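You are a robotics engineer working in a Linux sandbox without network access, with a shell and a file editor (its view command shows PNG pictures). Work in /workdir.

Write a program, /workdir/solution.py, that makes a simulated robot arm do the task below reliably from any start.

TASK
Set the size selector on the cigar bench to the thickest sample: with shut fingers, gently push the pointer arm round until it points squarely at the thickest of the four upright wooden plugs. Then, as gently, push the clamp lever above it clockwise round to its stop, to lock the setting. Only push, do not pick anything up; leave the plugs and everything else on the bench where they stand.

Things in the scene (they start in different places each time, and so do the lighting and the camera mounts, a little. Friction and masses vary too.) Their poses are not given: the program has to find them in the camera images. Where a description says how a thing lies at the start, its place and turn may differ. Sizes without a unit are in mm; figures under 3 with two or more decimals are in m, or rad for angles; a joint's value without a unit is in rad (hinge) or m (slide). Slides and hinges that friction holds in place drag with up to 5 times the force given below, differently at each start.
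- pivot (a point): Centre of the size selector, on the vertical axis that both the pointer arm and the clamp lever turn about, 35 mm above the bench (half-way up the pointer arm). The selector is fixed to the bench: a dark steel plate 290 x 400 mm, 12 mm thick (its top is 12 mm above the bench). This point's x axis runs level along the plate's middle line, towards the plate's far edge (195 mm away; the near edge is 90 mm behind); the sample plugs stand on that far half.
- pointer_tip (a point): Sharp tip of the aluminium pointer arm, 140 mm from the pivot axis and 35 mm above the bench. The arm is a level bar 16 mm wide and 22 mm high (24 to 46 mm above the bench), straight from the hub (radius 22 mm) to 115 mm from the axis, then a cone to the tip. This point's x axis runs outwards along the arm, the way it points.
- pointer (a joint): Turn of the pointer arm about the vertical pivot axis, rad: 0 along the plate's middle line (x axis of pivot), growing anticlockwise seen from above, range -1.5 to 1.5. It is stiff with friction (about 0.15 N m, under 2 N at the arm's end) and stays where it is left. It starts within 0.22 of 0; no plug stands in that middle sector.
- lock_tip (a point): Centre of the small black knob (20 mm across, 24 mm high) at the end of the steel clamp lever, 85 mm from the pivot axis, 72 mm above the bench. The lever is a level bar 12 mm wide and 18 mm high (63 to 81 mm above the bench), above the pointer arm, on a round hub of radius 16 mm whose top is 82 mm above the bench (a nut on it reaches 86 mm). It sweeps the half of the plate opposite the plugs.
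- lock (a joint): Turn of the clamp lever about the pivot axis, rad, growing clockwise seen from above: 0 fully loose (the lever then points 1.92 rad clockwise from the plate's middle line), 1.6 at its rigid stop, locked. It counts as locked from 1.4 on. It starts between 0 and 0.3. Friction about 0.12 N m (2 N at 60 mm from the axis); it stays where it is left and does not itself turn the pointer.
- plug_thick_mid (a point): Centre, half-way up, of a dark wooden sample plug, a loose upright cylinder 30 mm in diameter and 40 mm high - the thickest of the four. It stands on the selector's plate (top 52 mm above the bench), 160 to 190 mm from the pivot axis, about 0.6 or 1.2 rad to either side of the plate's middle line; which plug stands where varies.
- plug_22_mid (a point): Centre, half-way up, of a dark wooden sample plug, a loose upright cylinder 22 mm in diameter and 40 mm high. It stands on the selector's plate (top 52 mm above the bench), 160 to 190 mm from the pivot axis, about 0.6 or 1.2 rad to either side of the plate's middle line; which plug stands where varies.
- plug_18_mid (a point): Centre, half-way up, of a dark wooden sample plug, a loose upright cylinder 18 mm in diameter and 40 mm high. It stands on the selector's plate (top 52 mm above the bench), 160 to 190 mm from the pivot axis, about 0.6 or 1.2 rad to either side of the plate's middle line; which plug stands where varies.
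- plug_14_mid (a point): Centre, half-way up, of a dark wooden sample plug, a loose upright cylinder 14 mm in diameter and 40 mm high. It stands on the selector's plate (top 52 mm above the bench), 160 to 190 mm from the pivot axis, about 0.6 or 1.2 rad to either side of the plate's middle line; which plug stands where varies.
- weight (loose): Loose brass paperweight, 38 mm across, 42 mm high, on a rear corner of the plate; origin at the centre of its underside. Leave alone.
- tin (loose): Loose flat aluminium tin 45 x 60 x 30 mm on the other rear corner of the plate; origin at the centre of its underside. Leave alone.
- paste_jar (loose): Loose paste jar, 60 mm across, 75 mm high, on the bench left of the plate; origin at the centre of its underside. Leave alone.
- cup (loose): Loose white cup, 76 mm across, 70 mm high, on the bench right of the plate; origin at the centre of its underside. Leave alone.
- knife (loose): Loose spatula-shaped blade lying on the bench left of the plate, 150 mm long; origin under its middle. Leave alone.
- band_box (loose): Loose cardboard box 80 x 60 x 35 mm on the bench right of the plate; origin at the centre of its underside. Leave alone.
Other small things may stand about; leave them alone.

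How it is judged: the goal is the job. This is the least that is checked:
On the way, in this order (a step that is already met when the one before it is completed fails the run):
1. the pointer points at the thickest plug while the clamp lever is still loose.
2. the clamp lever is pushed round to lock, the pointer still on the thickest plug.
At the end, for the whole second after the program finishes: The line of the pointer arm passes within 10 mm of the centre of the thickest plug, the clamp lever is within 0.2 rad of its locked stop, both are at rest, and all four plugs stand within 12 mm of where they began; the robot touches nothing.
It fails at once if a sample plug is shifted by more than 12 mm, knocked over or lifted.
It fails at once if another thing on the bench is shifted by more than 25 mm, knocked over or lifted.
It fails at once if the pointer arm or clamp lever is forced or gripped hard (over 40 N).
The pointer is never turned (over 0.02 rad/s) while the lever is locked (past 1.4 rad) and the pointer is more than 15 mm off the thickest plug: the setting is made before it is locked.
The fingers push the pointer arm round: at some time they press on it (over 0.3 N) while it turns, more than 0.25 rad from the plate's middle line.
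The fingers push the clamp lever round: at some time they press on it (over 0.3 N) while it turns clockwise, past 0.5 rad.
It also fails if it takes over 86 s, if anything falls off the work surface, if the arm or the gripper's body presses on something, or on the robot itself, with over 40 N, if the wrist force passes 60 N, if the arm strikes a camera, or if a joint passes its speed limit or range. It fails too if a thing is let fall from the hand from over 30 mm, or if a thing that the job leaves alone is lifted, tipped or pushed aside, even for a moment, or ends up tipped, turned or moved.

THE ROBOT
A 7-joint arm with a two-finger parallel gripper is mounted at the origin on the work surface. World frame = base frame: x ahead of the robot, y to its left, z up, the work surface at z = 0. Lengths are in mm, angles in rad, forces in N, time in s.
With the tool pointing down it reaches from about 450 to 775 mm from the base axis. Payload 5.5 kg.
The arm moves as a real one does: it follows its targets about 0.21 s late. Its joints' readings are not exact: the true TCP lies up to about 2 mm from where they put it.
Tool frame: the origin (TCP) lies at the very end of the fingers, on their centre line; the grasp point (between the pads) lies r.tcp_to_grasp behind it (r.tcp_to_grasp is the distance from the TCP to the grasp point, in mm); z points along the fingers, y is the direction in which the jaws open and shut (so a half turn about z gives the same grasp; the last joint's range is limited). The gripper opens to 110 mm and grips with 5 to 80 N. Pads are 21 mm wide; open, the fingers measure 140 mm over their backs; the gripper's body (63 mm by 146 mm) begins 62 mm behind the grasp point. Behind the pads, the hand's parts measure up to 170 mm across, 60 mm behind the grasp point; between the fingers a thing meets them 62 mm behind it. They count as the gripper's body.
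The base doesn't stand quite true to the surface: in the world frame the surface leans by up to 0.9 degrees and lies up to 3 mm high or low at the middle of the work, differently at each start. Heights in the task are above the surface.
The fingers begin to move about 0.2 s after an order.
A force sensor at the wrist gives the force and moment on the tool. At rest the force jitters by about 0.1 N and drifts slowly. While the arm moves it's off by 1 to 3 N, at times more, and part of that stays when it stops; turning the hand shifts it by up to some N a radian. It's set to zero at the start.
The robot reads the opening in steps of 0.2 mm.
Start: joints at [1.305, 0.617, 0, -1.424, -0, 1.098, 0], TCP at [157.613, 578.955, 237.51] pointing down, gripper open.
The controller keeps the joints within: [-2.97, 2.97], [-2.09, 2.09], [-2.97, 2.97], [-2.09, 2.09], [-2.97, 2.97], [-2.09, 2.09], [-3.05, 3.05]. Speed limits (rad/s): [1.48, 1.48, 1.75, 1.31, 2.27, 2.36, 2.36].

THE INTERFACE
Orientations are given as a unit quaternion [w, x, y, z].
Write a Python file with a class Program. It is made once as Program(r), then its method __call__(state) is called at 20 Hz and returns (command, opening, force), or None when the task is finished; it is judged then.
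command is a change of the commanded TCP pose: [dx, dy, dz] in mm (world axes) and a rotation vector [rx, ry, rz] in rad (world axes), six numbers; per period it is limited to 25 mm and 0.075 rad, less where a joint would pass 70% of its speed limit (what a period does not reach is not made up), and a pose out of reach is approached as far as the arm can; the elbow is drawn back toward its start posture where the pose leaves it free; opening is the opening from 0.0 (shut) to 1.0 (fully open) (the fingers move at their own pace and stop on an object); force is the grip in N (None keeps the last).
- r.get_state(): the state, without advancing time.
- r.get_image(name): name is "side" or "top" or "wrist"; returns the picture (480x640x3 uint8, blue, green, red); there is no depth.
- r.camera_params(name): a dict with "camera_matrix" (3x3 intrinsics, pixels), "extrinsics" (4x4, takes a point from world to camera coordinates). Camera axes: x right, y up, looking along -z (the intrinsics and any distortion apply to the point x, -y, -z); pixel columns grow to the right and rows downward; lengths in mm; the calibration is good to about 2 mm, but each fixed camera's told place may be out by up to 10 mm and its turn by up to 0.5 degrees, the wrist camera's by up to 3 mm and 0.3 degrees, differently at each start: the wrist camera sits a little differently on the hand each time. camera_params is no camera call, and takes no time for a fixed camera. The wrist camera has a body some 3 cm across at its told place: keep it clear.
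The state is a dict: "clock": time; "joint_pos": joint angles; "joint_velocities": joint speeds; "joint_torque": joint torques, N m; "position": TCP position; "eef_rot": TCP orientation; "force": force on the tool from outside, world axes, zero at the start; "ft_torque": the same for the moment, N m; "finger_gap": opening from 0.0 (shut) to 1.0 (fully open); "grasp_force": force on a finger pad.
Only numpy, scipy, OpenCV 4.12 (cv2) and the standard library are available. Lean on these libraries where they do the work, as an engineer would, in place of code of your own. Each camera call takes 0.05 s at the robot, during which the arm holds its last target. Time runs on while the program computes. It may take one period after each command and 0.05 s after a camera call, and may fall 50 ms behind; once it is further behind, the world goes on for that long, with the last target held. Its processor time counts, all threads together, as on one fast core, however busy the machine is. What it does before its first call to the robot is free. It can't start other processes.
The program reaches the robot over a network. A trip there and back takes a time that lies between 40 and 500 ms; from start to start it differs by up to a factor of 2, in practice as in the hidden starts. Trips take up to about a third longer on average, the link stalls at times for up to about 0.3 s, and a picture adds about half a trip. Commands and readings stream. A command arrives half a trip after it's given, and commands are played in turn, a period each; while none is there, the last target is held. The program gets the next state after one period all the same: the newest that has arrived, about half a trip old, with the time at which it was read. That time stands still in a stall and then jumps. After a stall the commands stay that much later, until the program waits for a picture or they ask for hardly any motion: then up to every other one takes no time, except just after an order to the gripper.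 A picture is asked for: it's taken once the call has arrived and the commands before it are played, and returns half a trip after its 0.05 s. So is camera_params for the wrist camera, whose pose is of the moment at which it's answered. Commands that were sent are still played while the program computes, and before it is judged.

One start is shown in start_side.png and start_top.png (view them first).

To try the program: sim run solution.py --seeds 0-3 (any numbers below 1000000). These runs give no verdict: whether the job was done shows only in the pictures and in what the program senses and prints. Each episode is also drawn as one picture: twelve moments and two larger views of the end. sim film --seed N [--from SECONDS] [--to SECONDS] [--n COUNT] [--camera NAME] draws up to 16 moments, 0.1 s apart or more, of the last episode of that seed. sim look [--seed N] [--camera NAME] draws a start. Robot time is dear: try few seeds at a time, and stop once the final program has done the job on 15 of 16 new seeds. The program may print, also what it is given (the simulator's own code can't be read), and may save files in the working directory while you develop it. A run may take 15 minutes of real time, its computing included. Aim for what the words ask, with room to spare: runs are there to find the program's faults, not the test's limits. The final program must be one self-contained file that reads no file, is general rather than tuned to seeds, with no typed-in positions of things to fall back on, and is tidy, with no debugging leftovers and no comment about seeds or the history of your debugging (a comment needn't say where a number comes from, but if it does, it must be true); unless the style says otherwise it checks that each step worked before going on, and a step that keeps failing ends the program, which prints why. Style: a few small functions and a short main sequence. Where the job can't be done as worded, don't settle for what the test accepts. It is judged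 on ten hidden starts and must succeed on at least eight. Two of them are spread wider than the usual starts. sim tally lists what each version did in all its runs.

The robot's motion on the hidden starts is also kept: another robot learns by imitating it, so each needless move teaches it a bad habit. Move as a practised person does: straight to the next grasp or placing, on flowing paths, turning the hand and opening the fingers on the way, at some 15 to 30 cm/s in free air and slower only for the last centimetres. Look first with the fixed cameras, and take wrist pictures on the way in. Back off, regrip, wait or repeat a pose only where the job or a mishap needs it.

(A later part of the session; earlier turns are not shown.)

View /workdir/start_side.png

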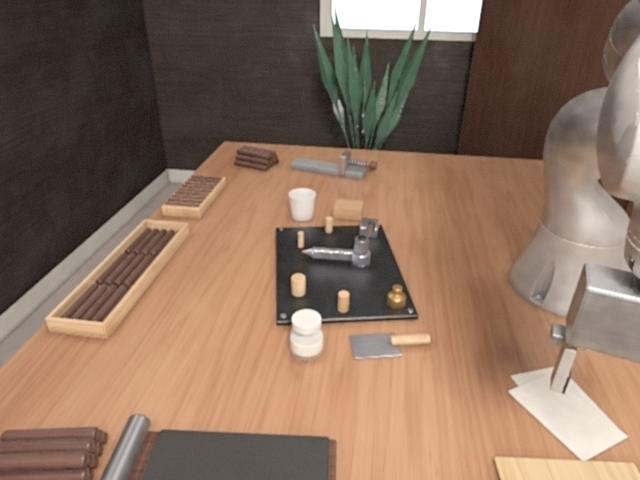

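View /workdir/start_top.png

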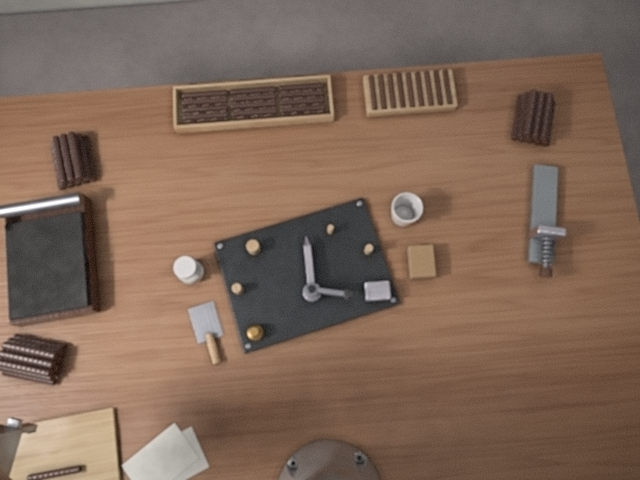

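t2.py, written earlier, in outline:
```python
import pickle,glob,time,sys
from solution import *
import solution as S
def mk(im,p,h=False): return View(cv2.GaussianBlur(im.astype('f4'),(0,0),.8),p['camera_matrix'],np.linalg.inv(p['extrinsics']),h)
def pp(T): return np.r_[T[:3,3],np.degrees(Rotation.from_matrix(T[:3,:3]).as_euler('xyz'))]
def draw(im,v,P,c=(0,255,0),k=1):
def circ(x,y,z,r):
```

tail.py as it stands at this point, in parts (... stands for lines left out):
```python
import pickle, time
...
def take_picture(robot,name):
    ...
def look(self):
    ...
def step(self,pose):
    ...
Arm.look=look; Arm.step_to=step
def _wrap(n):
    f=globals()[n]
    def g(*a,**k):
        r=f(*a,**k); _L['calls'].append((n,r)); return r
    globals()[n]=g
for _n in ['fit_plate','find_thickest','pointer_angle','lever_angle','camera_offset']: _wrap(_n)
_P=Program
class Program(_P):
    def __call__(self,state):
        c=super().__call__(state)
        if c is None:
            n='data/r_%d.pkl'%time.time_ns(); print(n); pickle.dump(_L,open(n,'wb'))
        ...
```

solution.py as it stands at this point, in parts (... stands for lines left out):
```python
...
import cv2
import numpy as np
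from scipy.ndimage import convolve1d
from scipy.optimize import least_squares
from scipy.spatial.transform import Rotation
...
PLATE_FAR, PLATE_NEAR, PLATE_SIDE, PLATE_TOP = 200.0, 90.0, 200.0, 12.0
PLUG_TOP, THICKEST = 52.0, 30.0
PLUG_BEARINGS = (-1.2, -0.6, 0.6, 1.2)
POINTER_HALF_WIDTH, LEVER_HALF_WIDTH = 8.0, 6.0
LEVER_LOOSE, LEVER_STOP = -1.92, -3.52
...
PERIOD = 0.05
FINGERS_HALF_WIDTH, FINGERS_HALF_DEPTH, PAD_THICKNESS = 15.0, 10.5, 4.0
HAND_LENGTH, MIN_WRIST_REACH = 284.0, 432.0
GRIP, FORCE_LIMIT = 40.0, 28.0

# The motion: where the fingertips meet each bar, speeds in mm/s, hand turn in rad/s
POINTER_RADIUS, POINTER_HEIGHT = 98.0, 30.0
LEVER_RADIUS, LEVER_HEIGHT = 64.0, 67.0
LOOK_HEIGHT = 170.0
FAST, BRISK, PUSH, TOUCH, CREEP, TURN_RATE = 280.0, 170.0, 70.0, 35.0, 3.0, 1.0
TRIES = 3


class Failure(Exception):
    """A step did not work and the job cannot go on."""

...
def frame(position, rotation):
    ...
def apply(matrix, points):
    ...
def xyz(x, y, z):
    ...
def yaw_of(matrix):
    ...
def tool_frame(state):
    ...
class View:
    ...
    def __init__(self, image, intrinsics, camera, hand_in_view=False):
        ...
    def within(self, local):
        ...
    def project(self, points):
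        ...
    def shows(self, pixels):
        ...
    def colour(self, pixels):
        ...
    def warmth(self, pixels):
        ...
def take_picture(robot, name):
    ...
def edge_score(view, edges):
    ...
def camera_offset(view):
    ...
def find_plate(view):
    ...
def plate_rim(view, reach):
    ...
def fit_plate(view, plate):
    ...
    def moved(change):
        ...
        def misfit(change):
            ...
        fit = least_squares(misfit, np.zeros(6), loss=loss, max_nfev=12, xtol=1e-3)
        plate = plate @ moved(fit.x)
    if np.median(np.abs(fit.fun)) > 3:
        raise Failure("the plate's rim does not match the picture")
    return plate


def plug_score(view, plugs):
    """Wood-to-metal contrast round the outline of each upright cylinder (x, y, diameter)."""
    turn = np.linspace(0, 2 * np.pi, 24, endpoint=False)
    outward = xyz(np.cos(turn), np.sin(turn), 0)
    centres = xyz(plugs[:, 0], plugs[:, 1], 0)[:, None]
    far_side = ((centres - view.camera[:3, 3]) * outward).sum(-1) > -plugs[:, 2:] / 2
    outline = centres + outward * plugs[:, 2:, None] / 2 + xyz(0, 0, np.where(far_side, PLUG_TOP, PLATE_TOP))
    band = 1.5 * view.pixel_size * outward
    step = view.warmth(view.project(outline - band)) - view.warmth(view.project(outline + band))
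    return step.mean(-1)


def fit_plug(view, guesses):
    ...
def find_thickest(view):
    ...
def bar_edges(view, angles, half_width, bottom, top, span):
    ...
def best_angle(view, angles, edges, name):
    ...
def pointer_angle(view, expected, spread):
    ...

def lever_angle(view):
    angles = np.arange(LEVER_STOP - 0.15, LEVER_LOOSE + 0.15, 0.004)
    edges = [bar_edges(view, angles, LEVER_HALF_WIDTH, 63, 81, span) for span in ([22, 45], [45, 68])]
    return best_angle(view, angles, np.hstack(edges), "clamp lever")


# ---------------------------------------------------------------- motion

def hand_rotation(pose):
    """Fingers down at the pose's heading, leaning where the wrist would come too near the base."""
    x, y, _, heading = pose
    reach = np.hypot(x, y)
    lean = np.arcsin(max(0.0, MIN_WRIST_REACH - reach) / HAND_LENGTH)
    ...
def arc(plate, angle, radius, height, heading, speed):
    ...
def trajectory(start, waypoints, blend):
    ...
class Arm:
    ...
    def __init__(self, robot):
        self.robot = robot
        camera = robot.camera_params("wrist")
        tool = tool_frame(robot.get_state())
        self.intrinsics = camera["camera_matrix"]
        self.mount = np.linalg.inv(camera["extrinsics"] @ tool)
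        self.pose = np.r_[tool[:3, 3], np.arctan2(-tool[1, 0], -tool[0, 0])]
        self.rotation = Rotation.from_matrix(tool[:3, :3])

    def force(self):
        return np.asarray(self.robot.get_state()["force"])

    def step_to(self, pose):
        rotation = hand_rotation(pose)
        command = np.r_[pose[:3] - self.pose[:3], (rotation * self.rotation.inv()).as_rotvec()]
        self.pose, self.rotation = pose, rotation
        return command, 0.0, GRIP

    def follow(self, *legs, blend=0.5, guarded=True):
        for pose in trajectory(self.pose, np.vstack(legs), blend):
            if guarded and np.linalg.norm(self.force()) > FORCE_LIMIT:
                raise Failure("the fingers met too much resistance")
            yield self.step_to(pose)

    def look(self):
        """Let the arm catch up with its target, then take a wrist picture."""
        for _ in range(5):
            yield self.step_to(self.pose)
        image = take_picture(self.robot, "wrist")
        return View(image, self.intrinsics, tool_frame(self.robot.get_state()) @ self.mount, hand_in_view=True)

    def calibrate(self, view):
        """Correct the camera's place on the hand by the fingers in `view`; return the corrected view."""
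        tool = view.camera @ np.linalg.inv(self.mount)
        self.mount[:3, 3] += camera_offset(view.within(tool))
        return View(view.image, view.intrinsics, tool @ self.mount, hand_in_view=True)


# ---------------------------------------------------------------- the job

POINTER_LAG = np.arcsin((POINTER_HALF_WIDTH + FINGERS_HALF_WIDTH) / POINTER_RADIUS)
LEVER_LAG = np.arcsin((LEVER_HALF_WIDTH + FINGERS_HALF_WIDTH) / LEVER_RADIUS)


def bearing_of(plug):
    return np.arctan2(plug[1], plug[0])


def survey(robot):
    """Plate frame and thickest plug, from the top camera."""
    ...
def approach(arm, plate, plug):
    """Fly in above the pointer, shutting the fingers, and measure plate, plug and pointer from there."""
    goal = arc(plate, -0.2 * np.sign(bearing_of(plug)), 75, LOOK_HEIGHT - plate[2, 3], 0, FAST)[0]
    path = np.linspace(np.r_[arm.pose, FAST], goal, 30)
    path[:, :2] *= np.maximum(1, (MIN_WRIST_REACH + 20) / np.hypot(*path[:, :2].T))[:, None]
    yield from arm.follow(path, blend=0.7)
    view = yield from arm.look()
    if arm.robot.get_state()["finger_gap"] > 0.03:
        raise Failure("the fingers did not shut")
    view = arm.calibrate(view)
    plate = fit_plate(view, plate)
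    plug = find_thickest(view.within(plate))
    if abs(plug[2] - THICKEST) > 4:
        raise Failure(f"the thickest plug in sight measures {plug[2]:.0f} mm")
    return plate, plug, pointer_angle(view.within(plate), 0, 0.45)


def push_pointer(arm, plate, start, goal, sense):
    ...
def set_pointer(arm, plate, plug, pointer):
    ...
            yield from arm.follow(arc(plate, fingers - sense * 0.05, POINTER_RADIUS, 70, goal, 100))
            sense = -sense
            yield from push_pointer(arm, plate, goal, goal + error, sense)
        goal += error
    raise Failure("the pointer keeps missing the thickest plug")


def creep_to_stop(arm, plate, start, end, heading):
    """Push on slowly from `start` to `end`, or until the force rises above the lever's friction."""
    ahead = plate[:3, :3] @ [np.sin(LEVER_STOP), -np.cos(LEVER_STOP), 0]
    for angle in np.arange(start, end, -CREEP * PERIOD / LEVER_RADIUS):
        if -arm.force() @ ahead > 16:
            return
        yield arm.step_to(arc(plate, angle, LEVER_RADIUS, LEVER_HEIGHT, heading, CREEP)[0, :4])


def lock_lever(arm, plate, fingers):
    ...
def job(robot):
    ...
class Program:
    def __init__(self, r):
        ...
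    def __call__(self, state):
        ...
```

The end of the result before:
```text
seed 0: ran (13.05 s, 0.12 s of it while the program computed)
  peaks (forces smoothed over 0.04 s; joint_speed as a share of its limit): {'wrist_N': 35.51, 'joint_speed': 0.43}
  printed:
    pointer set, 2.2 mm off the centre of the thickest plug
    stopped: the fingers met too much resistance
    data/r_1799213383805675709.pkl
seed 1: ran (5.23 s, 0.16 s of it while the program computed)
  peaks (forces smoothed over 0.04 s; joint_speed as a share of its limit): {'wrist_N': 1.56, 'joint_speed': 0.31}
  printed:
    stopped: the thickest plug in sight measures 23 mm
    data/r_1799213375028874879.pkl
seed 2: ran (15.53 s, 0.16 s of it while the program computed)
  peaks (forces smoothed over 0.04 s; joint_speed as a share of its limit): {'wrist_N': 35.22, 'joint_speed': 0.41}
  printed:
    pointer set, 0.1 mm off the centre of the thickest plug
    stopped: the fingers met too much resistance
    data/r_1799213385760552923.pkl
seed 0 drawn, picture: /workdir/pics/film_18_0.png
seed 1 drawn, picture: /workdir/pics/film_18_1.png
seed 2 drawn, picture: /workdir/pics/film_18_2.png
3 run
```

```bash
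cd /workdir; cat > t3.py <<'E'
import sys
from t2 import *
fs=sorted(glob.glob('data/r_*.pkl'))[int(sys.argv[1]):]
rows=[]
for f in fs:
    d=pickle.load(open(f,'rb')); P=[r for n,r in d['calls'] if n=='fit_plate'][-1]
    print(f,[(n,pp(r) if n=='fit_plate' else r) for n,r in d['calls']])
    pl=[r for n,r in d['calls'] if n=='find_thickest'][-1]
    pa=[r for n,r in d['calls'] if n=='pointer_angle']+[None]*3
    off=[r for n,r in d['calls'] if n=='camera_offset'][0]
    r=[]
    for i,(im,K,cam,st,pose,k) in enumerate(d['views'][:3]):
        cam=cam.copy()
        if i==0: cam[:3,3]+=tool_frame(st)[:3,:3]@off
        v=View(im,K,cam,True).within(P); r.append(overlay(im,v,pl,pa[i],k=1.4))
    while len(r)<2: r.append(r[0]*0)
    rows.append(np.hstack(r[:2]))
    if len(sys.argv)>2:
      for st,pose in d['log'][int(sys.argv[2])::2]:
        a=apply(np.linalg.inv(P),st['position']);c=apply(np.linalg.inv(P),pose[:3]);an=np.arctan2(a[1],a[0])
        F=P[:3,:3].T@st['force']
        ph=lambda a:(np.arctan2(a[1],a[0])-2)%(2*np.pi)+2-2*np.pi
        print('%.2f cmd %.3f act %.3f r %.1f z %.1f Ft %.1f Fr %.1f Fz %.1f q4 %.2f gap %.3f'%(st['clock'],ph(c),ph(a),np.hypot(*a[:2]),a[2],-F[0]*np.sin(an)+F[1]*np.cos(an),F[0]*np.cos(an)+F[1]*np.sin(an),F[2],st['joint_pos'][3],st['finger_gap']))
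cv2.imwrite('v.png',np.vstack(rows))
E
python3 t3.py 0 100; python3 -c "from solution import *; print(LEVER_STOP+LEVER_LAG)"
```

View /workdir/v.png

```text
data/r_1799213375028874879.pkl [('fit_plate', array([461.55, 176.1 , -14.19,  -0.42,  -0.57,  20.6 ])), ('find_thickest', array([  62.84, -166.73,   33.7 ])), ('camera_offset', array([-0.45, -2.5 ,  0.22])), ('fit_plate', array([466.89, 162.38,  -1.14,   0.88,   0.32,  20.7 ])), ('find_thickest', array([149.31, 101.61,  23.15]))]
data/r_1799213383805675709.pkl [('fit_plate', array([ 488.8 , -156.38,   -6.23,    0.15,    1.19,  -22.7 ])), ('find_thickest', array([150.79, -98.29,  33.7 ])), ('camera_offset', array([-1.34,  0.75,  0.67])), ('fit_plate', array([ 488.45, -149.58,   -0.14,   -0.24,    0.24,  -22.28])), ('find_thickest', array([ 148.96, -101.26,   31.1 ])), ('pointer_angle', np.float64(0.016000000000000403)), ('pointer_angle', np.float64(-0.5930453323142841))]
5.81 cmd 0.371 act 0.214 r 86.1 z 129.3 Ft -7.9 Fr 7.2 Fz 0.9 q4 -1.50 gap 0.004
5.91 cmd 0.381 act 0.258 r 88.8 z 113.7 Ft -8.5 Fr 6.8 Fz 0.6 q4 -1.50 gap 0.004
6.01 cmd 0.382 act 0.300 r 91.7 z 97.9 Ft -7.1 Fr 6.2 Fz 0.8 q4 -1.49 gap 0.004
6.10 cmd 0.376 act 0.333 r 94.1 z 83.9 Ft -7.3 Fr 6.2 Fz 0.3 q4 -1.49 gap 0.004
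6.20 cmd 0.356 act 0.358 r 96.1 z 70.0 Ft -8.2 Fr 5.3 Fz 0.1 q4 -1.48 gap 0.004
6.30 cmd 0.325 act 0.372 r 97.2 z 57.8 Ft -9.2 Fr 4.5 Fz -0.2 q4 -1.48 gap 0.004
6.40 cmd 0.288 act 0.376 r 97.7 z 47.4 Ft -8.1 Fr 5.1 Fz -1.1 q4 -1.48 gap 0.004
6.49 cmd 0.242 act 0.371 r 97.8 z 39.9 Ft -8.0 Fr 4.5 Fz -1.4 q4 -1.48 gap 0.004
6.60 cmd 0.182 act 0.353 r 97.9 z 34.3 Ft -8.3 Fr 5.1 Fz -0.8 q4 -1.47 gap 0.004
6.70 cmd 0.113 act 0.326 r 97.8 z 31.8 Ft -7.7 Fr 6.5 Fz 0.1 q4 -1.47 gap 0.004
6.81 cmd 0.041 act 0.287 r 97.8 z 30.7 Ft -8.1 Fr 6.2 Fz -0.2 q4 -1.47 gap 0.004
6.91 cmd -0.030 act 0.240 r 97.7 z 30.3 Ft -7.1 Fr 5.6 Fz 0.6 q4 -1.47 gap 0.004
7.01 cmd -0.102 act 0.187 r 97.8 z 30.2 Ft -2.2 Fr 8.6 Fz 1.7 q4 -1.46 gap 0.004
7.10 cmd -0.173 act 0.127 r 97.9 z 30.1 Ft -1.9 Fr 12.3 Fz -0.3 q4 -1.46 gap 0.004
7.20 cmd -0.244 act 0.059 r 98.0 z 30.1 Ft -2.6 Fr 13.3 Fz -1.6 q4 -1.46 gap 0.004
7.31 cmd -0.306 act -0.018 r 98.0 z 30.1 Ft -2.0 Fr 14.5 Fz -1.6 q4 -1.46 gap 0.004
7.39 cmd -0.345 act -0.077 r 98.0 z 30.2 Ft -2.0 Fr 14.2 Fz 0.1 q4 -1.47 gap 0.004
7.51 cmd -0.359 act -0.160 r 98.0 z 30.2 Ft -2.0 Fr 14.9 Fz -1.9 q4 -1.47 gap 0.004
7.59 cmd -0.360 act -0.217 r 98.0 z 30.1 Ft -2.2 Fr 15.6 Fz -2.5 q4 -1.48 gap 0.004
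7.70 cmd -0.360 act -0.281 r 98.2 z 30.2 Ft -2.0 Fr 15.2 Fz -3.1 q4 -1.48 gap 0.004
7.81 cmd -0.360 act -0.323 r 98.3 z 30.2 Ft -1.8 Fr 15.6 Fz -2.5 q4 -1.49 gap 0.004
7.90 cmd -0.360 act -0.341 r 98.3 z 30.1 Ft -2.0 Fr 14.9 Fz -2.1 q4 -1.49 gap 0.004
8.29 cmd -0.360 act -0.356 r 98.4 z 30.1 Ft -2.1 Fr 15.2 Fz -2.3 q4 -1.49 gap 0.004
8.39 cmd -0.359 act -0.356 r 98.4 z 30.1 Ft -2.2 Fr 15.2 Fz -2.2 q4 -1.49 gap 0.004
8.50 cmd -0.353 act -0.356 r 98.4 z 30.2 Ft -2.7 Fr 14.7 Fz -1.1 q4 -1.49 gap 0.004
8.59 cmd -0.340 act -0.356 r 98.4 z 30.2 Ft -2.2 Fr 14.7 Fz -1.7 q4 -1.49 gap 0.004
8.68 cmd -0.330 act -0.356 r 98.3 z 30.3 Ft -2.2 Fr 14.1 Fz -4.3 q4 -1.49 gap 0.004
8.79 cmd -0.360 act -0.355 r 98.0 z 31.6 Ft -3.9 Fr 11.2 Fz -3.1 q4 -1.49 gap 0.004
8.88 cmd -0.461 act -0.352 r 97.9 z 35.1 Ft -7.0 Fr 9.9 Fz -1.3 q4 -1.49 gap 0.004
9.00 cmd -0.622 act -0.341 r 97.8 z 43.4 Ft -7.3 Fr 10.5 Fz 0.3 q4 -1.49 gap 0.004
9.09 cmd -0.808 act -0.342 r 97.3 z 51.3 Ft -7.1 Fr 10.2 Fz 0.7 q4 -1.50 gap 0.004
9.19 cmd -1.006 act -0.380 r 95.5 z 58.7 Ft -5.6 Fr 11.7 Fz 0.5 q4 -1.51 gap 0.004
9.29 cmd -1.212 act -0.470 r 91.7 z 63.3 Ft -4.4 Fr 11.8 Fz 0.0 q4 -1.53 gap 0.004
9.40 cmd -1.402 act -0.620 r 86.2 z 65.6 Ft -4.6 Fr 11.6 Fz 1.6 q4 -1.57 gap 0.004
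9.45 cmd -1.550 act -0.701 r 83.4 z 66.1 Ft -2.4 Fr 12.4 Fz 1.1 q4 -1.60 gap 0.004
9.60 cmd -1.666 act -0.973 r 74.4 z 66.8 Ft 1.8 Fr 13.7 Fz 1.8 q4 -1.67 gap 0.004
9.70 cmd -1.775 act -1.149 r 69.6 z 66.9 Ft 2.8 Fr 11.5 Fz -0.4 q4 -1.71 gap 0.004
9.80 cmd -1.885 act -1.307 r 66.4 z 67.0 Ft 4.3 Fr 10.8 Fz 0.3 q4 -1.75 gap 0.004
9.90 cmd -1.994 act -1.456 r 64.4 z 67.0 Ft 5.0 Fr 9.8 Fz -0.4 q4 -1.78 gap 0.004
10.00 cmd -2.104 act -1.588 r 63.6 z 67.0 Ft 7.0 Fr 8.3 Fz -0.6 q4 -1.81 gap 0.004
10.09 cmd -2.213 act -1.699 r 63.3 z 67.0 Ft 8.9 Fr 7.9 Fz 0.1 q4 -1.83 gap 0.004
10.19 cmd -2.322 act -1.797 r 62.8 z 67.2 Ft 22.7 Fr 0.6 Fz -4.0 q4 -1.85 gap 0.004
10.29 cmd -2.432 act -1.902 r 62.5 z 67.4 Ft 24.7 Fr 0.2 Fz -0.3 q4 -1.87 gap 0.004
10.40 cmd -2.541 act -2.022 r 62.5 z 67.4 Ft 24.1 Fr -0.5 Fz 0.4 q4 -1.89 gap 0.004
10.49 cmd -2.650 act -2.123 r 62.4 z 67.4 Ft 25.3 Fr -0.8 Fz 0.4 q4 -1.91 gap 0.004
10.59 cmd -2.760 act -2.234 r 62.5 z 67.4 Ft 24.3 Fr -1.5 Fz 0.7 q4 -1.92 gap 0.004
10.69 cmd -2.869 act -2.346 r 62.4 z 67.3 Ft 24.8 Fr -3.2 Fz 1.3 q4 -1.94 gap 0.004
10.78 cmd -2.976 act -2.448 r 62.4 z 67.3 Ft 24.0 Fr -2.3 Fz 0.4 q4 -1.95 gap 0.004
10.89 cmd -3.063 act -2.568 r 62.5 z 67.2 Ft 23.4 Fr -5.5 Fz 0.2 q4 -1.96 gap 0.004
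10.99 cmd -3.112 act -2.680 r 62.5 z 67.2 Ft 22.2 Fr -6.0 Fz 0.0 q4 -1.97 gap 0.004
11.09 cmd -3.125 act -2.791 r 62.5 z 67.2 Ft 22.0 Fr -7.5 Fz -0.1 q4 -1.98 gap 0.004
11.20 cmd -3.126 act -2.906 r 62.6 z 67.2 Ft 19.0 Fr -7.6 Fz -0.2 q4 -1.98 gap 0.004
11.28 cmd -3.128 act -2.977 r 62.8 z 67.1 Ft 18.5 Fr -8.5 Fz 0.7 q4 -1.99 gap 0.004
11.39 cmd -3.133 act -3.057 r 63.2 z 67.1 Ft 17.2 Fr -9.5 Fz 0.2 q4 -1.99 gap 0.004
11.48 cmd -3.137 act -3.091 r 63.5 z 67.1 Ft 16.5 Fr -9.7 Fz -0.4 q4 -1.99 gap 0.004
data/r_1799213385760552923.pkl [('fit_plate', array([ 506.38, -112.64,   -7.62,   -0.5 ,    2.46,  -19.04])), ('find_thickest', array([ 139.91, -104.74,   33.7 ])), ('camera_offset', array([-1.34, -0.5 ,  0.67])), ('fit_plate', array([ 498.86, -111.62,   -5.15,    0.22,   -0.46,  -18.93])), ('find_thickest', array([ 138.52, -104.16,   30.85])), ('pointer_angle', np.float64(0.1340000000000005)), ('pointer_angle', np.float64(-0.6487549801443016))]
6.26 cmd 0.499 act 0.300 r 93.1 z 137.0 Ft -2.6 Fr -2.3 Fz 0.8 q4 -1.49 gap 0.004
6.35 cmd 0.500 act 0.340 r 93.8 z 123.0 Ft 1.4 Fr -2.3 Fz 0.4 q4 -1.49 gap 0.004
6.47 cmd 0.494 act 0.392 r 95.0 z 104.4 Ft 0.5 Fr -1.3 Fz 0.7 q4 -1.49 gap 0.004
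6.55 cmd 0.476 act 0.427 r 95.9 z 91.3 Ft -0.7 Fr -0.9 Fz -0.6 q4 -1.49 gap 0.004
6.67 cmd 0.445 act 0.465 r 97.0 z 74.2 Ft -1.0 Fr -3.1 Fz -1.4 q4 -1.49 gap 0.004
6.72 cmd 0.408 act 0.478 r 97.4 z 66.5 Ft 0.7 Fr -0.9 Fz -1.0 q4 -1.49 gap 0.004
6.84 cmd 0.363 act 0.491 r 97.8 z 53.0 Ft -0.4 Fr -1.0 Fz 0.1 q4 -1.49 gap 0.004
6.94 cmd 0.304 act 0.492 r 97.9 z 43.5 Ft -0.1 Fr -1.5 Fz 0.1 q4 -1.49 gap 0.004
7.05 cmd 0.235 act 0.481 r 97.9 z 36.3 Ft 0.3 Fr -2.1 Fz -0.7 q4 -1.48 gap 0.004
7.14 cmd 0.164 act 0.460 r 97.9 z 32.9 Ft -0.5 Fr -1.1 Fz 0.1 q4 -1.48 gap 0.004
7.27 cmd 0.092 act 0.421 r 97.8 z 30.9 Ft -1.0 Fr -2.2 Fz 0.7 q4 -1.48 gap 0.004
7.36 cmd 0.021 act 0.381 r 97.8 z 30.4 Ft 0.1 Fr -2.3 Fz 0.3 q4 -1.47 gap 0.004
7.46 cmd -0.051 act 0.334 r 97.7 z 30.2 Ft 5.7 Fr -2.5 Fz 4.6 q4 -1.47 gap 0.004
7.56 cmd -0.122 act 0.273 r 97.7 z 30.2 Ft 5.9 Fr -1.4 Fz 4.8 q4 -1.47 gap 0.004
7.67 cmd -0.194 act 0.199 r 97.7 z 30.1 Ft 5.8 Fr -0.1 Fz 2.8 q4 -1.46 gap 0.004
7.76 cmd -0.265 act 0.135 r 97.7 z 30.1 Ft 5.3 Fr -0.8 Fz -0.1 q4 -1.46 gap 0.004
7.85 cmd -0.333 act 0.070 r 97.8 z 30.1 Ft 3.3 Fr 1.0 Fz -1.7 q4 -1.46 gap 0.004
7.95 cmd -0.382 act -0.001 r 97.9 z 30.1 Ft 4.0 Fr 2.7 Fz -3.7 q4 -1.46 gap 0.004
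8.07 cmd -0.404 act -0.085 r 97.9 z 30.0 Ft 4.5 Fr 3.6 Fz -3.6 q4 -1.47 gap 0.004
8.16 cmd -0.408 act -0.150 r 98.0 z 30.1 Ft 3.7 Fr 5.1 Fz -4.2 q4 -1.47 gap 0.004
8.27 cmd -0.408 act -0.227 r 97.9 z 30.0 Ft 4.0 Fr 3.7 Fz -5.8 q4 -1.48 gap 0.004
8.36 cmd -0.408 act -0.288 r 98.0 z 30.0 Ft 3.5 Fr 3.2 Fz -5.5 q4 -1.49 gap 0.004
8.46 cmd -0.408 act -0.342 r 98.0 z 30.0 Ft 3.9 Fr 3.9 Fz -5.8 q4 -1.49 gap 0.004
9.05 cmd -0.408 act -0.403 r 98.2 z 30.0 Ft 3.7 Fr 0.8 Fz -4.1 q4 -1.50 gap 0.004
9.18 cmd -0.407 act -0.404 r 98.2 z 30.0 Ft 2.9 Fr 1.1 Fz -4.0 q4 -1.50 gap 0.004
9.25 cmd -0.401 act -0.404 r 98.2 z 30.0 Ft 3.0 Fr 1.1 Fz -4.0 q4 -1.50 gap 0.004
9.37 cmd -0.388 act -0.404 r 98.2 z 30.0 Ft 3.0 Fr 1.0 Fz -4.0 q4 -1.50 gap 0.004
9.47 cmd -0.377 act -0.403 r 98.2 z 30.0 Ft 3.6 Fr 0.9 Fz -4.0 q4 -1.50 gap 0.004
9.56 cmd -0.407 act -0.403 r 98.2 z 30.0 Ft 3.6 Fr 1.3 Fz -5.6 q4 -1.50 gap 0.004
9.62 cmd -0.508 act -0.403 r 98.1 z 30.2 Ft 3.3 Fr 0.7 Fz -6.1 q4 -1.50 gap 0.004
9.76 cmd -0.668 act -0.401 r 97.9 z 33.1 Ft -2.1 Fr -2.0 Fz -1.7 q4 -1.50 gap 0.004
9.88 cmd -0.855 act -0.393 r 97.9 z 40.0 Ft -1.8 Fr -2.7 Fz -0.8 q4 -1.50 gap 0.004
9.97 cmd -1.053 act -0.385 r 97.9 z 46.8 Ft -2.2 Fr -1.7 Fz 0.8 q4 -1.50 gap 0.004
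10.07 cmd -1.256 act -0.394 r 96.9 z 54.6 Ft -1.3 Fr -1.4 Fz 0.8 q4 -1.51 gap 0.004
10.17 cmd -1.437 act -0.439 r 94.8 z 60.2 Ft -1.0 Fr -1.0 Fz 1.0 q4 -1.52 gap 0.004
10.28 cmd -1.576 act -0.548 r 90.3 z 64.2 Ft -2.0 Fr -0.5 Fz 0.4 q4 -1.55 gap 0.004
10.37 cmd -1.689 act -0.679 r 85.3 z 65.8 Ft -2.8 Fr -0.3 Fz 0.5 q4 -1.59 gap 0.004
10.47 cmd -1.799 act -0.864 r 78.7 z 66.5 Ft -3.5 Fr -0.5 Fz -0.1 q4 -1.64 gap 0.004
10.56 cmd -1.908 act -1.019 r 73.6 z 66.7 Ft -2.9 Fr 0.0 Fz -0.5 q4 -1.68 gap 0.004
10.67 cmd -2.017 act -1.223 r 68.1 z 66.9 Ft -2.9 Fr -0.1 Fz -1.1 q4 -1.73 gap 0.004
10.78 cmd -2.127 act -1.410 r 64.9 z 66.9 Ft -2.8 Fr 0.4 Fz -0.1 q4 -1.77 gap 0.004
10.87 cmd -2.236 act -1.544 r 63.8 z 66.9 Ft -2.9 Fr 1.7 Fz 0.4 q4 -1.80 gap 0.004
10.97 cmd -2.346 act -1.671 r 63.3 z 67.0 Ft -2.9 Fr 1.0 Fz 0.0 q4 -1.83 gap 0.004
11.06 cmd -2.455 act -1.778 r 63.2 z 67.0 Ft 6.1 Fr -2.2 Fz -0.8 q4 -1.85 gap 0.004
11.16 cmd -2.564 act -1.872 r 62.6 z 67.2 Ft 11.6 Fr -5.5 Fz -1.9 q4 -1.87 gap 0.004
11.27 cmd -2.674 act -1.990 r 62.5 z 67.4 Ft 11.7 Fr -4.6 Fz -0.2 q4 -1.89 gap 0.004
11.37 cmd -2.783 act -2.100 r 62.4 z 67.4 Ft 12.3 Fr -2.6 Fz 0.0 q4 -1.91 gap 0.004
11.45 cmd -2.892 act -2.193 r 62.4 z 67.3 Ft 11.7 Fr -2.9 Fz 1.0 q4 -1.92 gap 0.004
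11.57 cmd -2.997 act -2.332 r 62.4 z 67.3 Ft 11.6 Fr -1.8 Fz 0.3 q4 -1.94 gap 0.004
11.68 cmd -3.077 act -2.443 r 62.4 z 67.3 Ft 11.2 Fr -0.7 Fz -0.5 q4 -1.95 gap 0.004
11.78 cmd -3.117 act -2.555 r 62.4 z 67.2 Ft 11.3 Fr -1.8 Fz 0.6 q4 -1.96 gap 0.004
11.84 cmd -3.125 act -2.629 r 62.3 z 67.2 Ft 12.0 Fr -1.8 Fz 0.5 q4 -1.97 gap 0.004
11.96 cmd -3.126 act -2.758 r 62.4 z 67.2 Ft 10.7 Fr -1.5 Fz 1.3 q4 -1.98 gap 0.004
12.07 cmd -3.128 act -2.885 r 62.4 z 67.2 Ft 10.1 Fr -1.8 Fz 0.3 q4 -1.98 gap 0.004
12.16 cmd -3.133 act -2.966 r 62.7 z 67.1 Ft 9.4 Fr -1.3 Fz 0.0 q4 -1.99 gap 0.004
12.27 cmd -3.137 act -3.045 r 63.1 z 67.1 Ft 9.9 Fr -1.7 Fz 0.4 q4 -1.99 gap 0.004
12.36 cmd -3.142 act -3.085 r 63.4 z 67.1 Ft 8.8 Fr -0.8 Fz 0.4 q4 -1.99 gap 0.004
12.47 cmd -3.147 act -3.107 r 63.6 z 67.1 Ft 9.4 Fr -0.8 Fz 0.3 q4 -1.99 gap 0.004
12.57 cmd -3.151 act -3.115 r 63.7 z 67.0 Ft 9.2 Fr -1.0 Fz 0.0 q4 -1.99 gap 0.004
12.67 cmd -3.156 act -3.122 r 63.7 z 67.1 Ft 9.4 Fr -0.8 Fz 0.3 q4 -1.99 gap 0.004
12.77 cmd -3.161 act -3.127 r 63.7 z 67.1 Ft 9.2 Fr -0.9 Fz 0.4 q4 -1.99 gap 0.004
12.87 cmd -3.166 act -3.132 r 63.7 z 67.0 Ft 9.1 Fr -0.7 Fz 0.6 q4 -1.99 gap 0.004
12.97 cmd -3.170 act -3.137 r 63.7 z 67.0 Ft 9.4 Fr -0.9 Fz 0.3 q4 -1.99 gap 0.004
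13.08 cmd -3.175 act -3.142 r 63.7 z 67.1 Ft 9.3 Fr -1.0 Fz 0.1 q4 -1.99 gap 0.004
13.18 cmd -3.180 act -3.146 r 63.7 z 67.0 Ft 9.5 Fr -1.1 Fz 0.1 q4 -1.99 gap 0.004
13.27 cmd -3.184 act -3.150 r 63.7 z 67.1 Ft 9.2 Fr -1.0 Fz 0.2 q4 -1.99 gap 0.004
13.37 cmd -3.189 act -3.155 r 63.7 z 67.1 Ft 9.5 Fr -1.2 Fz 0.1 q4 -1.99 gap 0.004
13.47 cmd -3.194 act -3.160 r 63.7 z 67.1 Ft 11.0 Fr -1.8 Fz 0.1 q4 -1.99 gap 0.004
13.57 cmd -3.198 act -3.161 r 63.6 z 67.1 Ft 14.8 Fr -1.4 Fz 0.5 q4 -1.99 gap 0.004
13.68 cmd -3.201 act -3.163 r 63.6 z 67.0 Ft 19.0 Fr -1.9 Fz 1.1 q4 -1.99 gap 0.004
13.78 cmd -3.200 act -3.164 r 63.6 z 67.0 Ft 23.1 Fr -2.0 Fz 1.5 q4 -1.99 gap 0.004
13.86 cmd -3.193 act -3.165 r 63.6 z 67.1 Ft 26.1 Fr -2.1 Fz 1.6 q4 -1.99 gap 0.004
-3.1856820059636317
```

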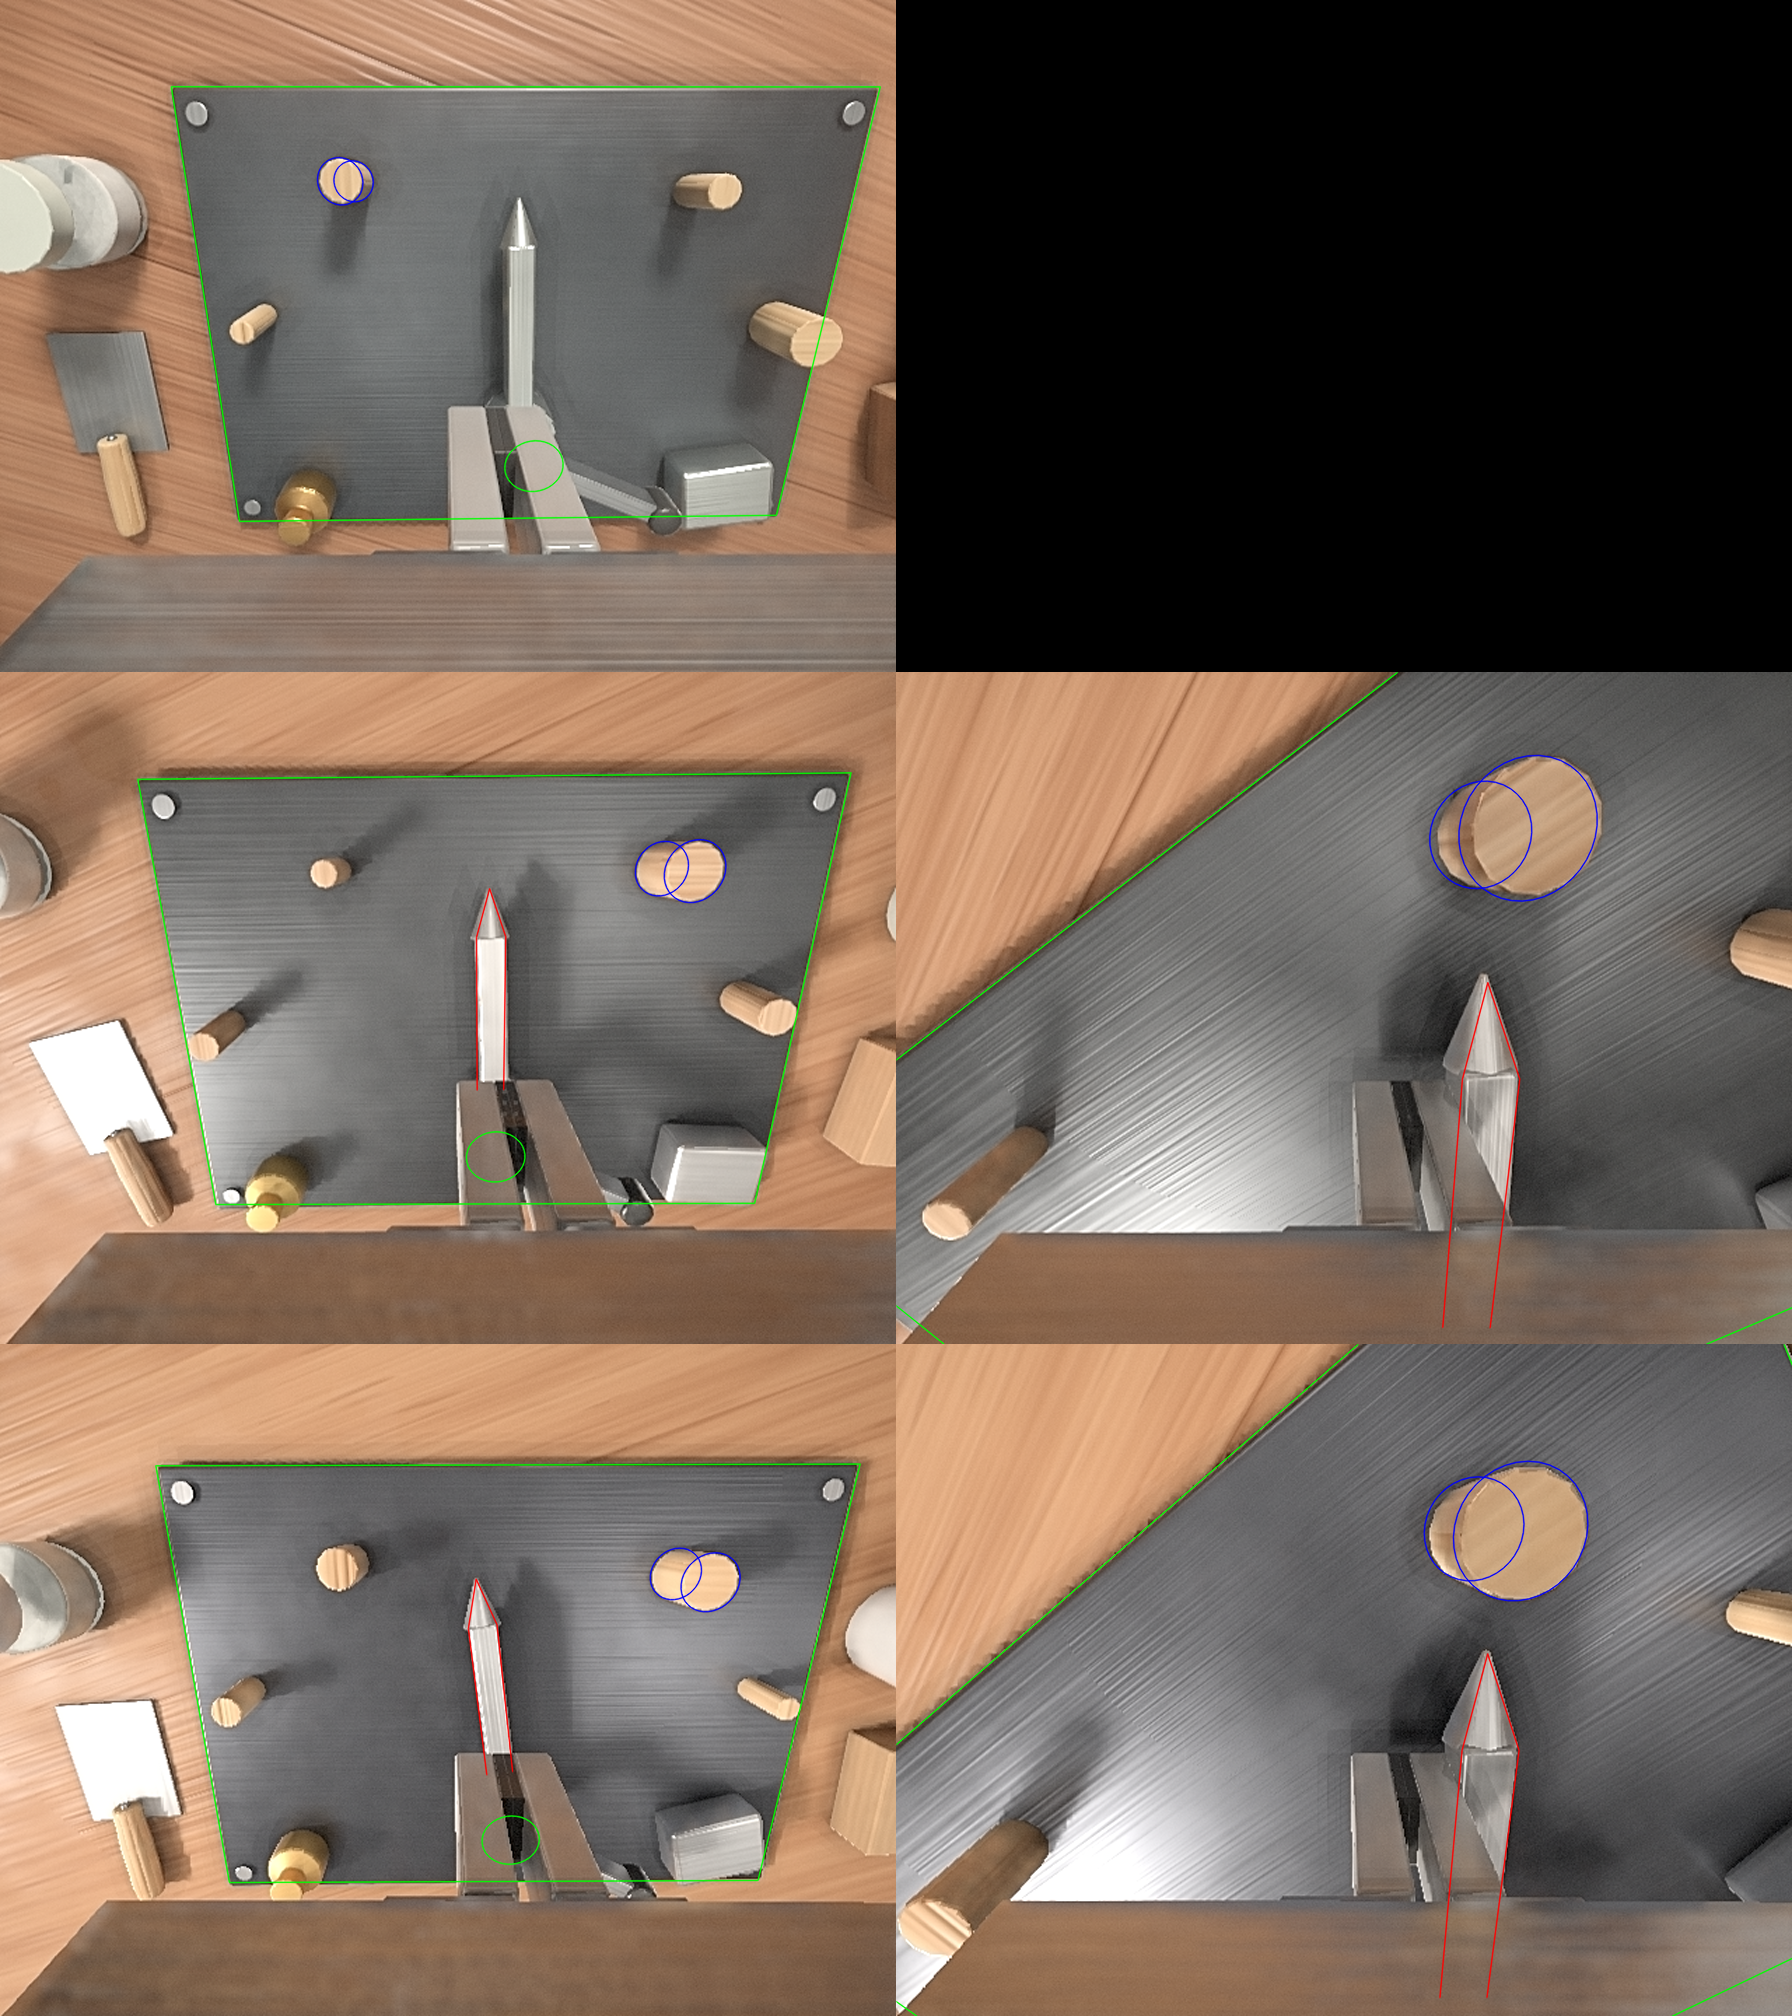

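```bash
cd /workdir; python3 - <<'E'
s=open('solution.py').read()
a=s.index('def plug_score'); b=s.index('# ---------------------------------------------------------------- motion')
s=s[:a]+'''def plug_score(view, plugs, band):
    """Wood-to-metal contrast across the outline of each upright cylinder (x, y, diameter)."""
    turn = np.linspace(0, 2 * np.pi, 24, endpoint=False)
    outward = xyz(np.cos(turn), np.sin(turn), 0)
    eye, centres = view.camera[:3, 3], xyz(plugs[:, 0], plugs[:, 1], 0)[:, None]
    far_side = ((centres - eye) * outward).sum(-1) > -plugs[:, 2:] / 2
    outline = centres + outward * plugs[:, 2:, None] / 2 + xyz(0, 0, np.where(far_side, PLUG_TOP, PLATE_TOP))
    margin = max(band, 1.2 * view.pixel_size) * outward
    inside, outside = outline - margin, outline + margin
    behind = eye + (outside - eye) * (PLATE_TOP - eye[2]) / (outside - eye)[..., 2:]
    against_plate = (behind[..., 0] < PLATE_FAR) & (np.abs(behind[..., 1]) < PLATE_SIDE)
    step = view.warmth(view.project(inside)) - view.warmth(view.project(outside))
    return (step * against_plate).sum(-1) / np.maximum(against_plate.sum(-1), 0.7 * len(turn))


def fit_plug(view, guesses):
    """Best (x, y, diameter) among the guesses, refined, and its contrast."""
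    offsets = np.mgrid[-2:3, -2:3, -2:3].reshape(3, -1).T
    for band, step in ((3.5, 2.0), (2.0, 0.8), (1.0, 0.3)):
        guesses = guesses[np.argmax(plug_score(view, guesses, band))] + step * offsets
    scores = plug_score(view, guesses, 1.0)
    return guesses[np.argmax(scores)], scores.max()


def find_thickest(view):
    """Measure the plug at each of the four places; return the thickest as (x, y, diameter)."""
    radius, spread, diameter = np.mgrid[151:200:4, -0.2:0.21:0.025, 15:31:7].reshape(3, -1)
    plugs = []
    for bearing in PLUG_BEARINGS:
        guesses = xyz(radius * np.cos(bearing + spread), radius * np.sin(bearing + spread), diameter)
        plug, contrast = fit_plug(view, guesses)
        if contrast > 0.02:
            plugs.append(plug)
    if not plugs:
        raise Failure("no plug can be seen")
    return max(plugs, key=lambda plug: plug[2])


def bar_angle(view, edges, angles, offsets, name):
    """Angle about the pivot at which a bar's edges, let slide sideways by `offsets`, match the picture best."""
    angles, offsets = (grid.reshape(-1, 1, 1) for grid in np.meshgrid(angles, offsets))
    x, y, z = np.moveaxis(np.array(edges, float), -1, 0)
    cos, sin, y = np.cos(angles), np.sin(angles), y + offsets
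    scores = edge_score(view, xyz(x * cos - y * sin, x * sin + y * cos, z))
    if scores.max() < 1.4 * np.median(scores):
        raise Failure(f"the {name} cannot be seen")
    return angles.flat[np.argmax(scores)]


def pointer_angle(view, expected, spread):
    """The pointer's angle, from the top edges of its bar and the flanks of its cone."""
    edges = [[(96, s * POINTER_HALF_WIDTH, 46), (113, s * POINTER_HALF_WIDTH, 46)] for s in (-1, 1)]
    edges += [[(118, s * 9.6, 35), (128, s * 5.6, 35)] for s in (-1, 1)]
    edges += [[(128, s * 5.6, 35), (138, s * 1.6, 35)] for s in (-1, 1)]
    return bar_angle(view, edges, expected + np.arange(-spread, spread, 0.002), 0, "pointer")


def lever_gap(view):
    """The angle left between the clamp lever and its stop, from the lever's top edges."""
    edges = [[(r, s * LEVER_HALF_WIDTH, 81), (r + 17, s * LEVER_HALF_WIDTH, 81)] for r in (19, 36, 53) for s in (-1, 1)]
    rough = bar_angle(view, edges, LEVER_STOP + np.arange(-0.1, 0.6, 0.015), np.arange(-3, 3.1, 0.5), "lever")
    angles, offsets = rough + np.arange(-0.03, 0.03, 0.002), np.arange(-3, 3.1, 0.15)
    return bar_angle(view, edges, angles, offsets, "lever") - LEVER_STOP


'''+s[b:]
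a=s.index('def creep_to_stop'); b=s.index('def job')
s=s[:a]+'''def swing_to_lever(arm, plate, fingers, end):
    """Lift off the pointer, swing round over it to the lever and push until the fingers are at `end`."""
    clear = fingers - np.sign(fingers) * 0.1
    meet = LEVER_LOOSE + LEVER_LAG + 0.2
    first = arm.pose[3] - yaw_of(plate)
    middle = np.interp(meet, [end, clear], [LOCKED_HEADING, first])
    yield from arm.follow(
        arc(plate, clear, POINTER_RADIUS, LEVER_HEIGHT, first, 100),
        arc(plate, (clear, meet), (POINTER_RADIUS, LEVER_RADIUS), LEVER_HEIGHT, (first, middle), BRISK),
        arc(plate, (meet, end), LEVER_RADIUS, LEVER_HEIGHT, (middle, LOCKED_HEADING), PUSH))


def lock_lever(arm, plate, fingers):
    """Push the lever to just short of its stop, then close the gap that the camera shows."""
    def at(angle, height, speed):
        return arc(plate, angle, LEVER_RADIUS, height, LOCKED_HEADING, speed)

    end = LEVER_STOP + LEVER_LAG + 0.09
    yield from swing_to_lever(arm, plate, fingers, end)
    for _ in range(TRIES):
        gap = lever_gap((yield from arm.look()).within(plate))
        print('gap',gap)
        end -= gap + 0.004
        yield from arm.follow(at(end, LEVER_HEIGHT, CREEP), blend=0.3)
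        yield from arm.hold(3)
        yield from arm.follow(at(end + 0.1, LEVER_HEIGHT + 5, TOUCH), at(end + 0.2, 125, BRISK))
        gap = lever_gap((yield from arm.look()).within(plate))
        if gap < 0.05:
            print(f"lever locked, {gap:.3f} rad from its stop")
            return
        yield from arm.follow(at(end + 0.2, LEVER_HEIGHT, 100), at(end, LEVER_HEIGHT, TOUCH))
    raise Failure("the lever does not reach its stop")


'''+s[b:]
s=s.replace("LEVER_LAG = np.arcsin((LEVER_HALF_WIDTH + FINGERS_HALF_WIDTH) / LEVER_RADIUS)\n","LEVER_LAG = np.arcsin((LEVER_HALF_WIDTH + FINGERS_HALF_WIDTH) / LEVER_RADIUS)\nLOCKED_HEADING = LEVER_STOP + np.pi\n")
s=s.replace("35.0, 3.0, 1.0","35.0, 15.0, 1.0")
s=s.replace('''    def force(self):
        return np.asarray(self.robot.get_state()["force"])
''','''    def tare(self):
        self.free_force = np.array(self.robot.get_state()["force"])
''')
s=s.replace('np.linalg.norm(self.force())','np.linalg.norm(self.robot.get_state()["force"] - self.free_force)')
s=s.replace("        self.rotation = Rotation.from_matrix(tool[:3, :3])\n","        self.rotation = Rotation.from_matrix(tool[:3, :3])\n        self.free_force = np.zeros(3)\n")
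s=s.replace('''    def look(self):
        """Let the arm catch up with its target, then take a wrist picture."""
        for _ in range(5):
            yield self.step_to(self.pose)
''','''    def hold(self, periods):
        for _ in range(periods):
            yield self.step_to(self.pose)

    def look(self):
        """Let the arm catch up with its target, then take a wrist picture."""
        yield from self.hold(5)
''')
s=s.replace("    view = arm.calibrate(view)\n","    arm.tare()\n    view = arm.calibrate(view)\n")
open('solution.py','w').write(s)
E
sed -i "s/'lever_angle'/'lever_gap'/" tail.py
cat > t4.py <<'E'
from t2 import *
_fp=S.fit_plug; got=[]
def fp(v,g):
    r=_fp(v,g); got.append(np.r_[r[0][2],r[1],np.hypot(*r[0][:2]),np.arctan2(r[0][1],r[0][0])]); return r
S.fit_plug=fp
def show(t):
    g=np.array(got); got.clear(); print(t,g[:,0],g[:,1],g[:,2],g[:,3])
for f in sorted(glob.glob('data/[gr]_*.pkl')):
    d=pickle.load(open(f,'rb')); v=mk(d['top'],d['top_p']); P=fit_plate(v,find_plate(v)); find_thickest(v.within(P)); show('top  ')
    if 'views' in d:
        im,K,cam,st,pose,k=d['views'][0]; v=View(cv2.GaussianBlur(im.astype('f4'),(0,0),.8),K,cam,True)
        P=fit_plate(v,P); find_thickest(v.within(P)); show('wrist')
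E
python3 t4.py; python3 -c "
import pickle,numpy as np
d=pickle.load(open('data/r_1799213383805675709.pkl','rb'))
for st,p in d['log'][:100:4]: print(st['clock'],st['force'].round(1),st['position'].round())"
```

```text
top   [34.9 20.3 23.7 15.2] [0.04 0.04 0.04 0.03] [178.2  177.91 183.66 178.42] [-1.21 -0.6   0.58  1.15]
top   [29.  35.2 21.3 24.8] [0.04 0.04 0.03 0.03] [171.73 179.06 178.89 179.57] [-1.15 -0.58  0.55  1.25]
top   [20.2 35.2 28.4 22.8] [0.03 0.04 0.03 0.04] [173.74 171.03 176.44 180.18] [-1.24 -0.6   0.6   1.2 ]
top   [25.3 28.2 14.4 31.8] [0.03 0.03 0.03 0.04] [174.39 176.85 182.16 190.57] [-1.21 -0.63  0.58  1.17]
top   [21.5 35.2 29.8 24.5] [0.04 0.04 0.04 0.04] [173.1  174.4  176.66 178.7 ] [-1.19 -0.64  0.58  1.18]
top   [35.2 19.7 27.9 24.6] [0.04 0.03 0.03 0.03] [177.68 169.81 186.46 191.4 ] [-1.19 -0.57  0.59  1.19]
top   [21.4 29.8 35.2 24.2] [0.02 0.03 0.02 0.03] [179.34 174.91 177.13 186.05] [-1.15 -0.59  0.64  1.17]
top   [20.5 29.6 35.2 21.4] [0.03 0.03 0.03 0.03] [179.59 179.24 173.24 180.87] [-1.17 -0.62  0.6   1.23]
top   [24.5 28.5 35.2 18.9] [0.04 0.04 0.04 0.04] [169.13 178.48 175.55 179.75] [-1.2  -0.55  0.6   1.2 ]
top   [35.2 28.6 17.5 21.8] [0.04 0.03 0.03 0.04] [172.53 190.06 177.47 188.57] [-1.15 -0.6   0.56  1.18]
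top   [24.  35.2 27.2 19.2] [0.03 0.03 0.03 0.03] [181.47 182.06 181.91 184.95] [-1.21 -0.58  0.58  1.19]
top   [29.2 24.8 35.2 17.8] [0.04 0.04 0.04 0.03] [167.41 167.67 177.62 171.74] [-1.21 -0.57  0.62  1.21]
top   [34.6 20.  24.  15.5] [0.04 0.04 0.04 0.03] [178.2  177.91 183.66 178.6 ] [-1.21 -0.6   0.58  1.15]
wrist [32.8 19.2 23.6 15.8] [0.02 0.04 0.04 0.04] [176.68 174.42 180.57 176.05] [-1.22 -0.6   0.6   1.17]
top   [29.3 35.2 21.1 24.5] [0.04 0.04 0.03 0.03] [171.61 179.64 178.73 179.85] [-1.15 -0.58  0.55  1.25]
wrist [23.7 31.2 15.2 17.6] [0.04 0.05 0.04 0.04] [173.06 179.99 174.07 176.  ] [-1.16 -0.6   0.54  1.26]
top   [21.4 35.2 29.8 24.8] [0.04 0.04 0.04 0.04] [173.31 172.98 176.41 178.35] [-1.19 -0.63  0.58  1.18]
wrist [15.3 31.2 24.2 18.9] [0.04 0.05 0.04 0.04] [174.7  173.34 172.93 174.88] [-1.19 -0.64  0.57  1.19]
0.4667 [-0.1  0.   0.1] [158. 579. 238.]
0.6667 [-0.1  0.1 -0. ] [158. 579. 237.]
0.875 [-0.   0.2 -0. ] [158. 579. 238.]
1.05 [-0.5  1.   0.1] [159. 577. 237.]
1.2583 [-1.2  1.5 -0. ] [168. 560. 236.]
1.4667 [ 0.8  0.3 -0.5] [190. 521. 232.]
1.6667 [ 2.3 -1.3  0.3] [216. 474. 228.]
1.875 [ 2.6 -1.1  0.2] [244. 423. 223.]
2.0667 [ 2.7 -2.2 -0.6] [272. 378. 219.]
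2.2667 [ 3.  -0.7  0.9] [307. 335. 214.]
2.475 [ 3.1 -1.2 -0.1] [344. 291. 210.]
2.6583 [ 4.8 -2.4 -0.2] [375. 250. 206.]
2.875 [ 5.4 -4.   0. ] [405. 198. 201.]
3.0667 [ 5.1 -2.7  0.4] [425. 149. 197.]
3.275 [ 5.8 -5.   0.9] [442.  94. 192.]
3.475 [ 4.9 -5.  -1. ] [458.  41. 188.]
3.675 [ 3.8 -7.1 -0.1] [480. -10. 184.]
3.875 [ 6.6 -5.9  0.7] [506. -59. 179.]
4.075 [ 6.5 -8.9  1.3] [ 532. -108.  175.]
4.275 [ 6.3 -9.8  0.9] [ 553. -148.  171.]
4.475 [ 5.9 -8.7 -0.7] [ 563. -167.  169.]
5.0083 [ 5.  -8.5 -0.1] [ 566. -173.  168.]
5.2 [ 4.9 -8.6 -0.2] [ 566. -173.  168.]
5.4083 [ 4.6 -8.3  0.2] [ 566. -173.  167.]
5.6083 [ 4.9 -8.3  1.3] [ 568. -170.  156.]
```

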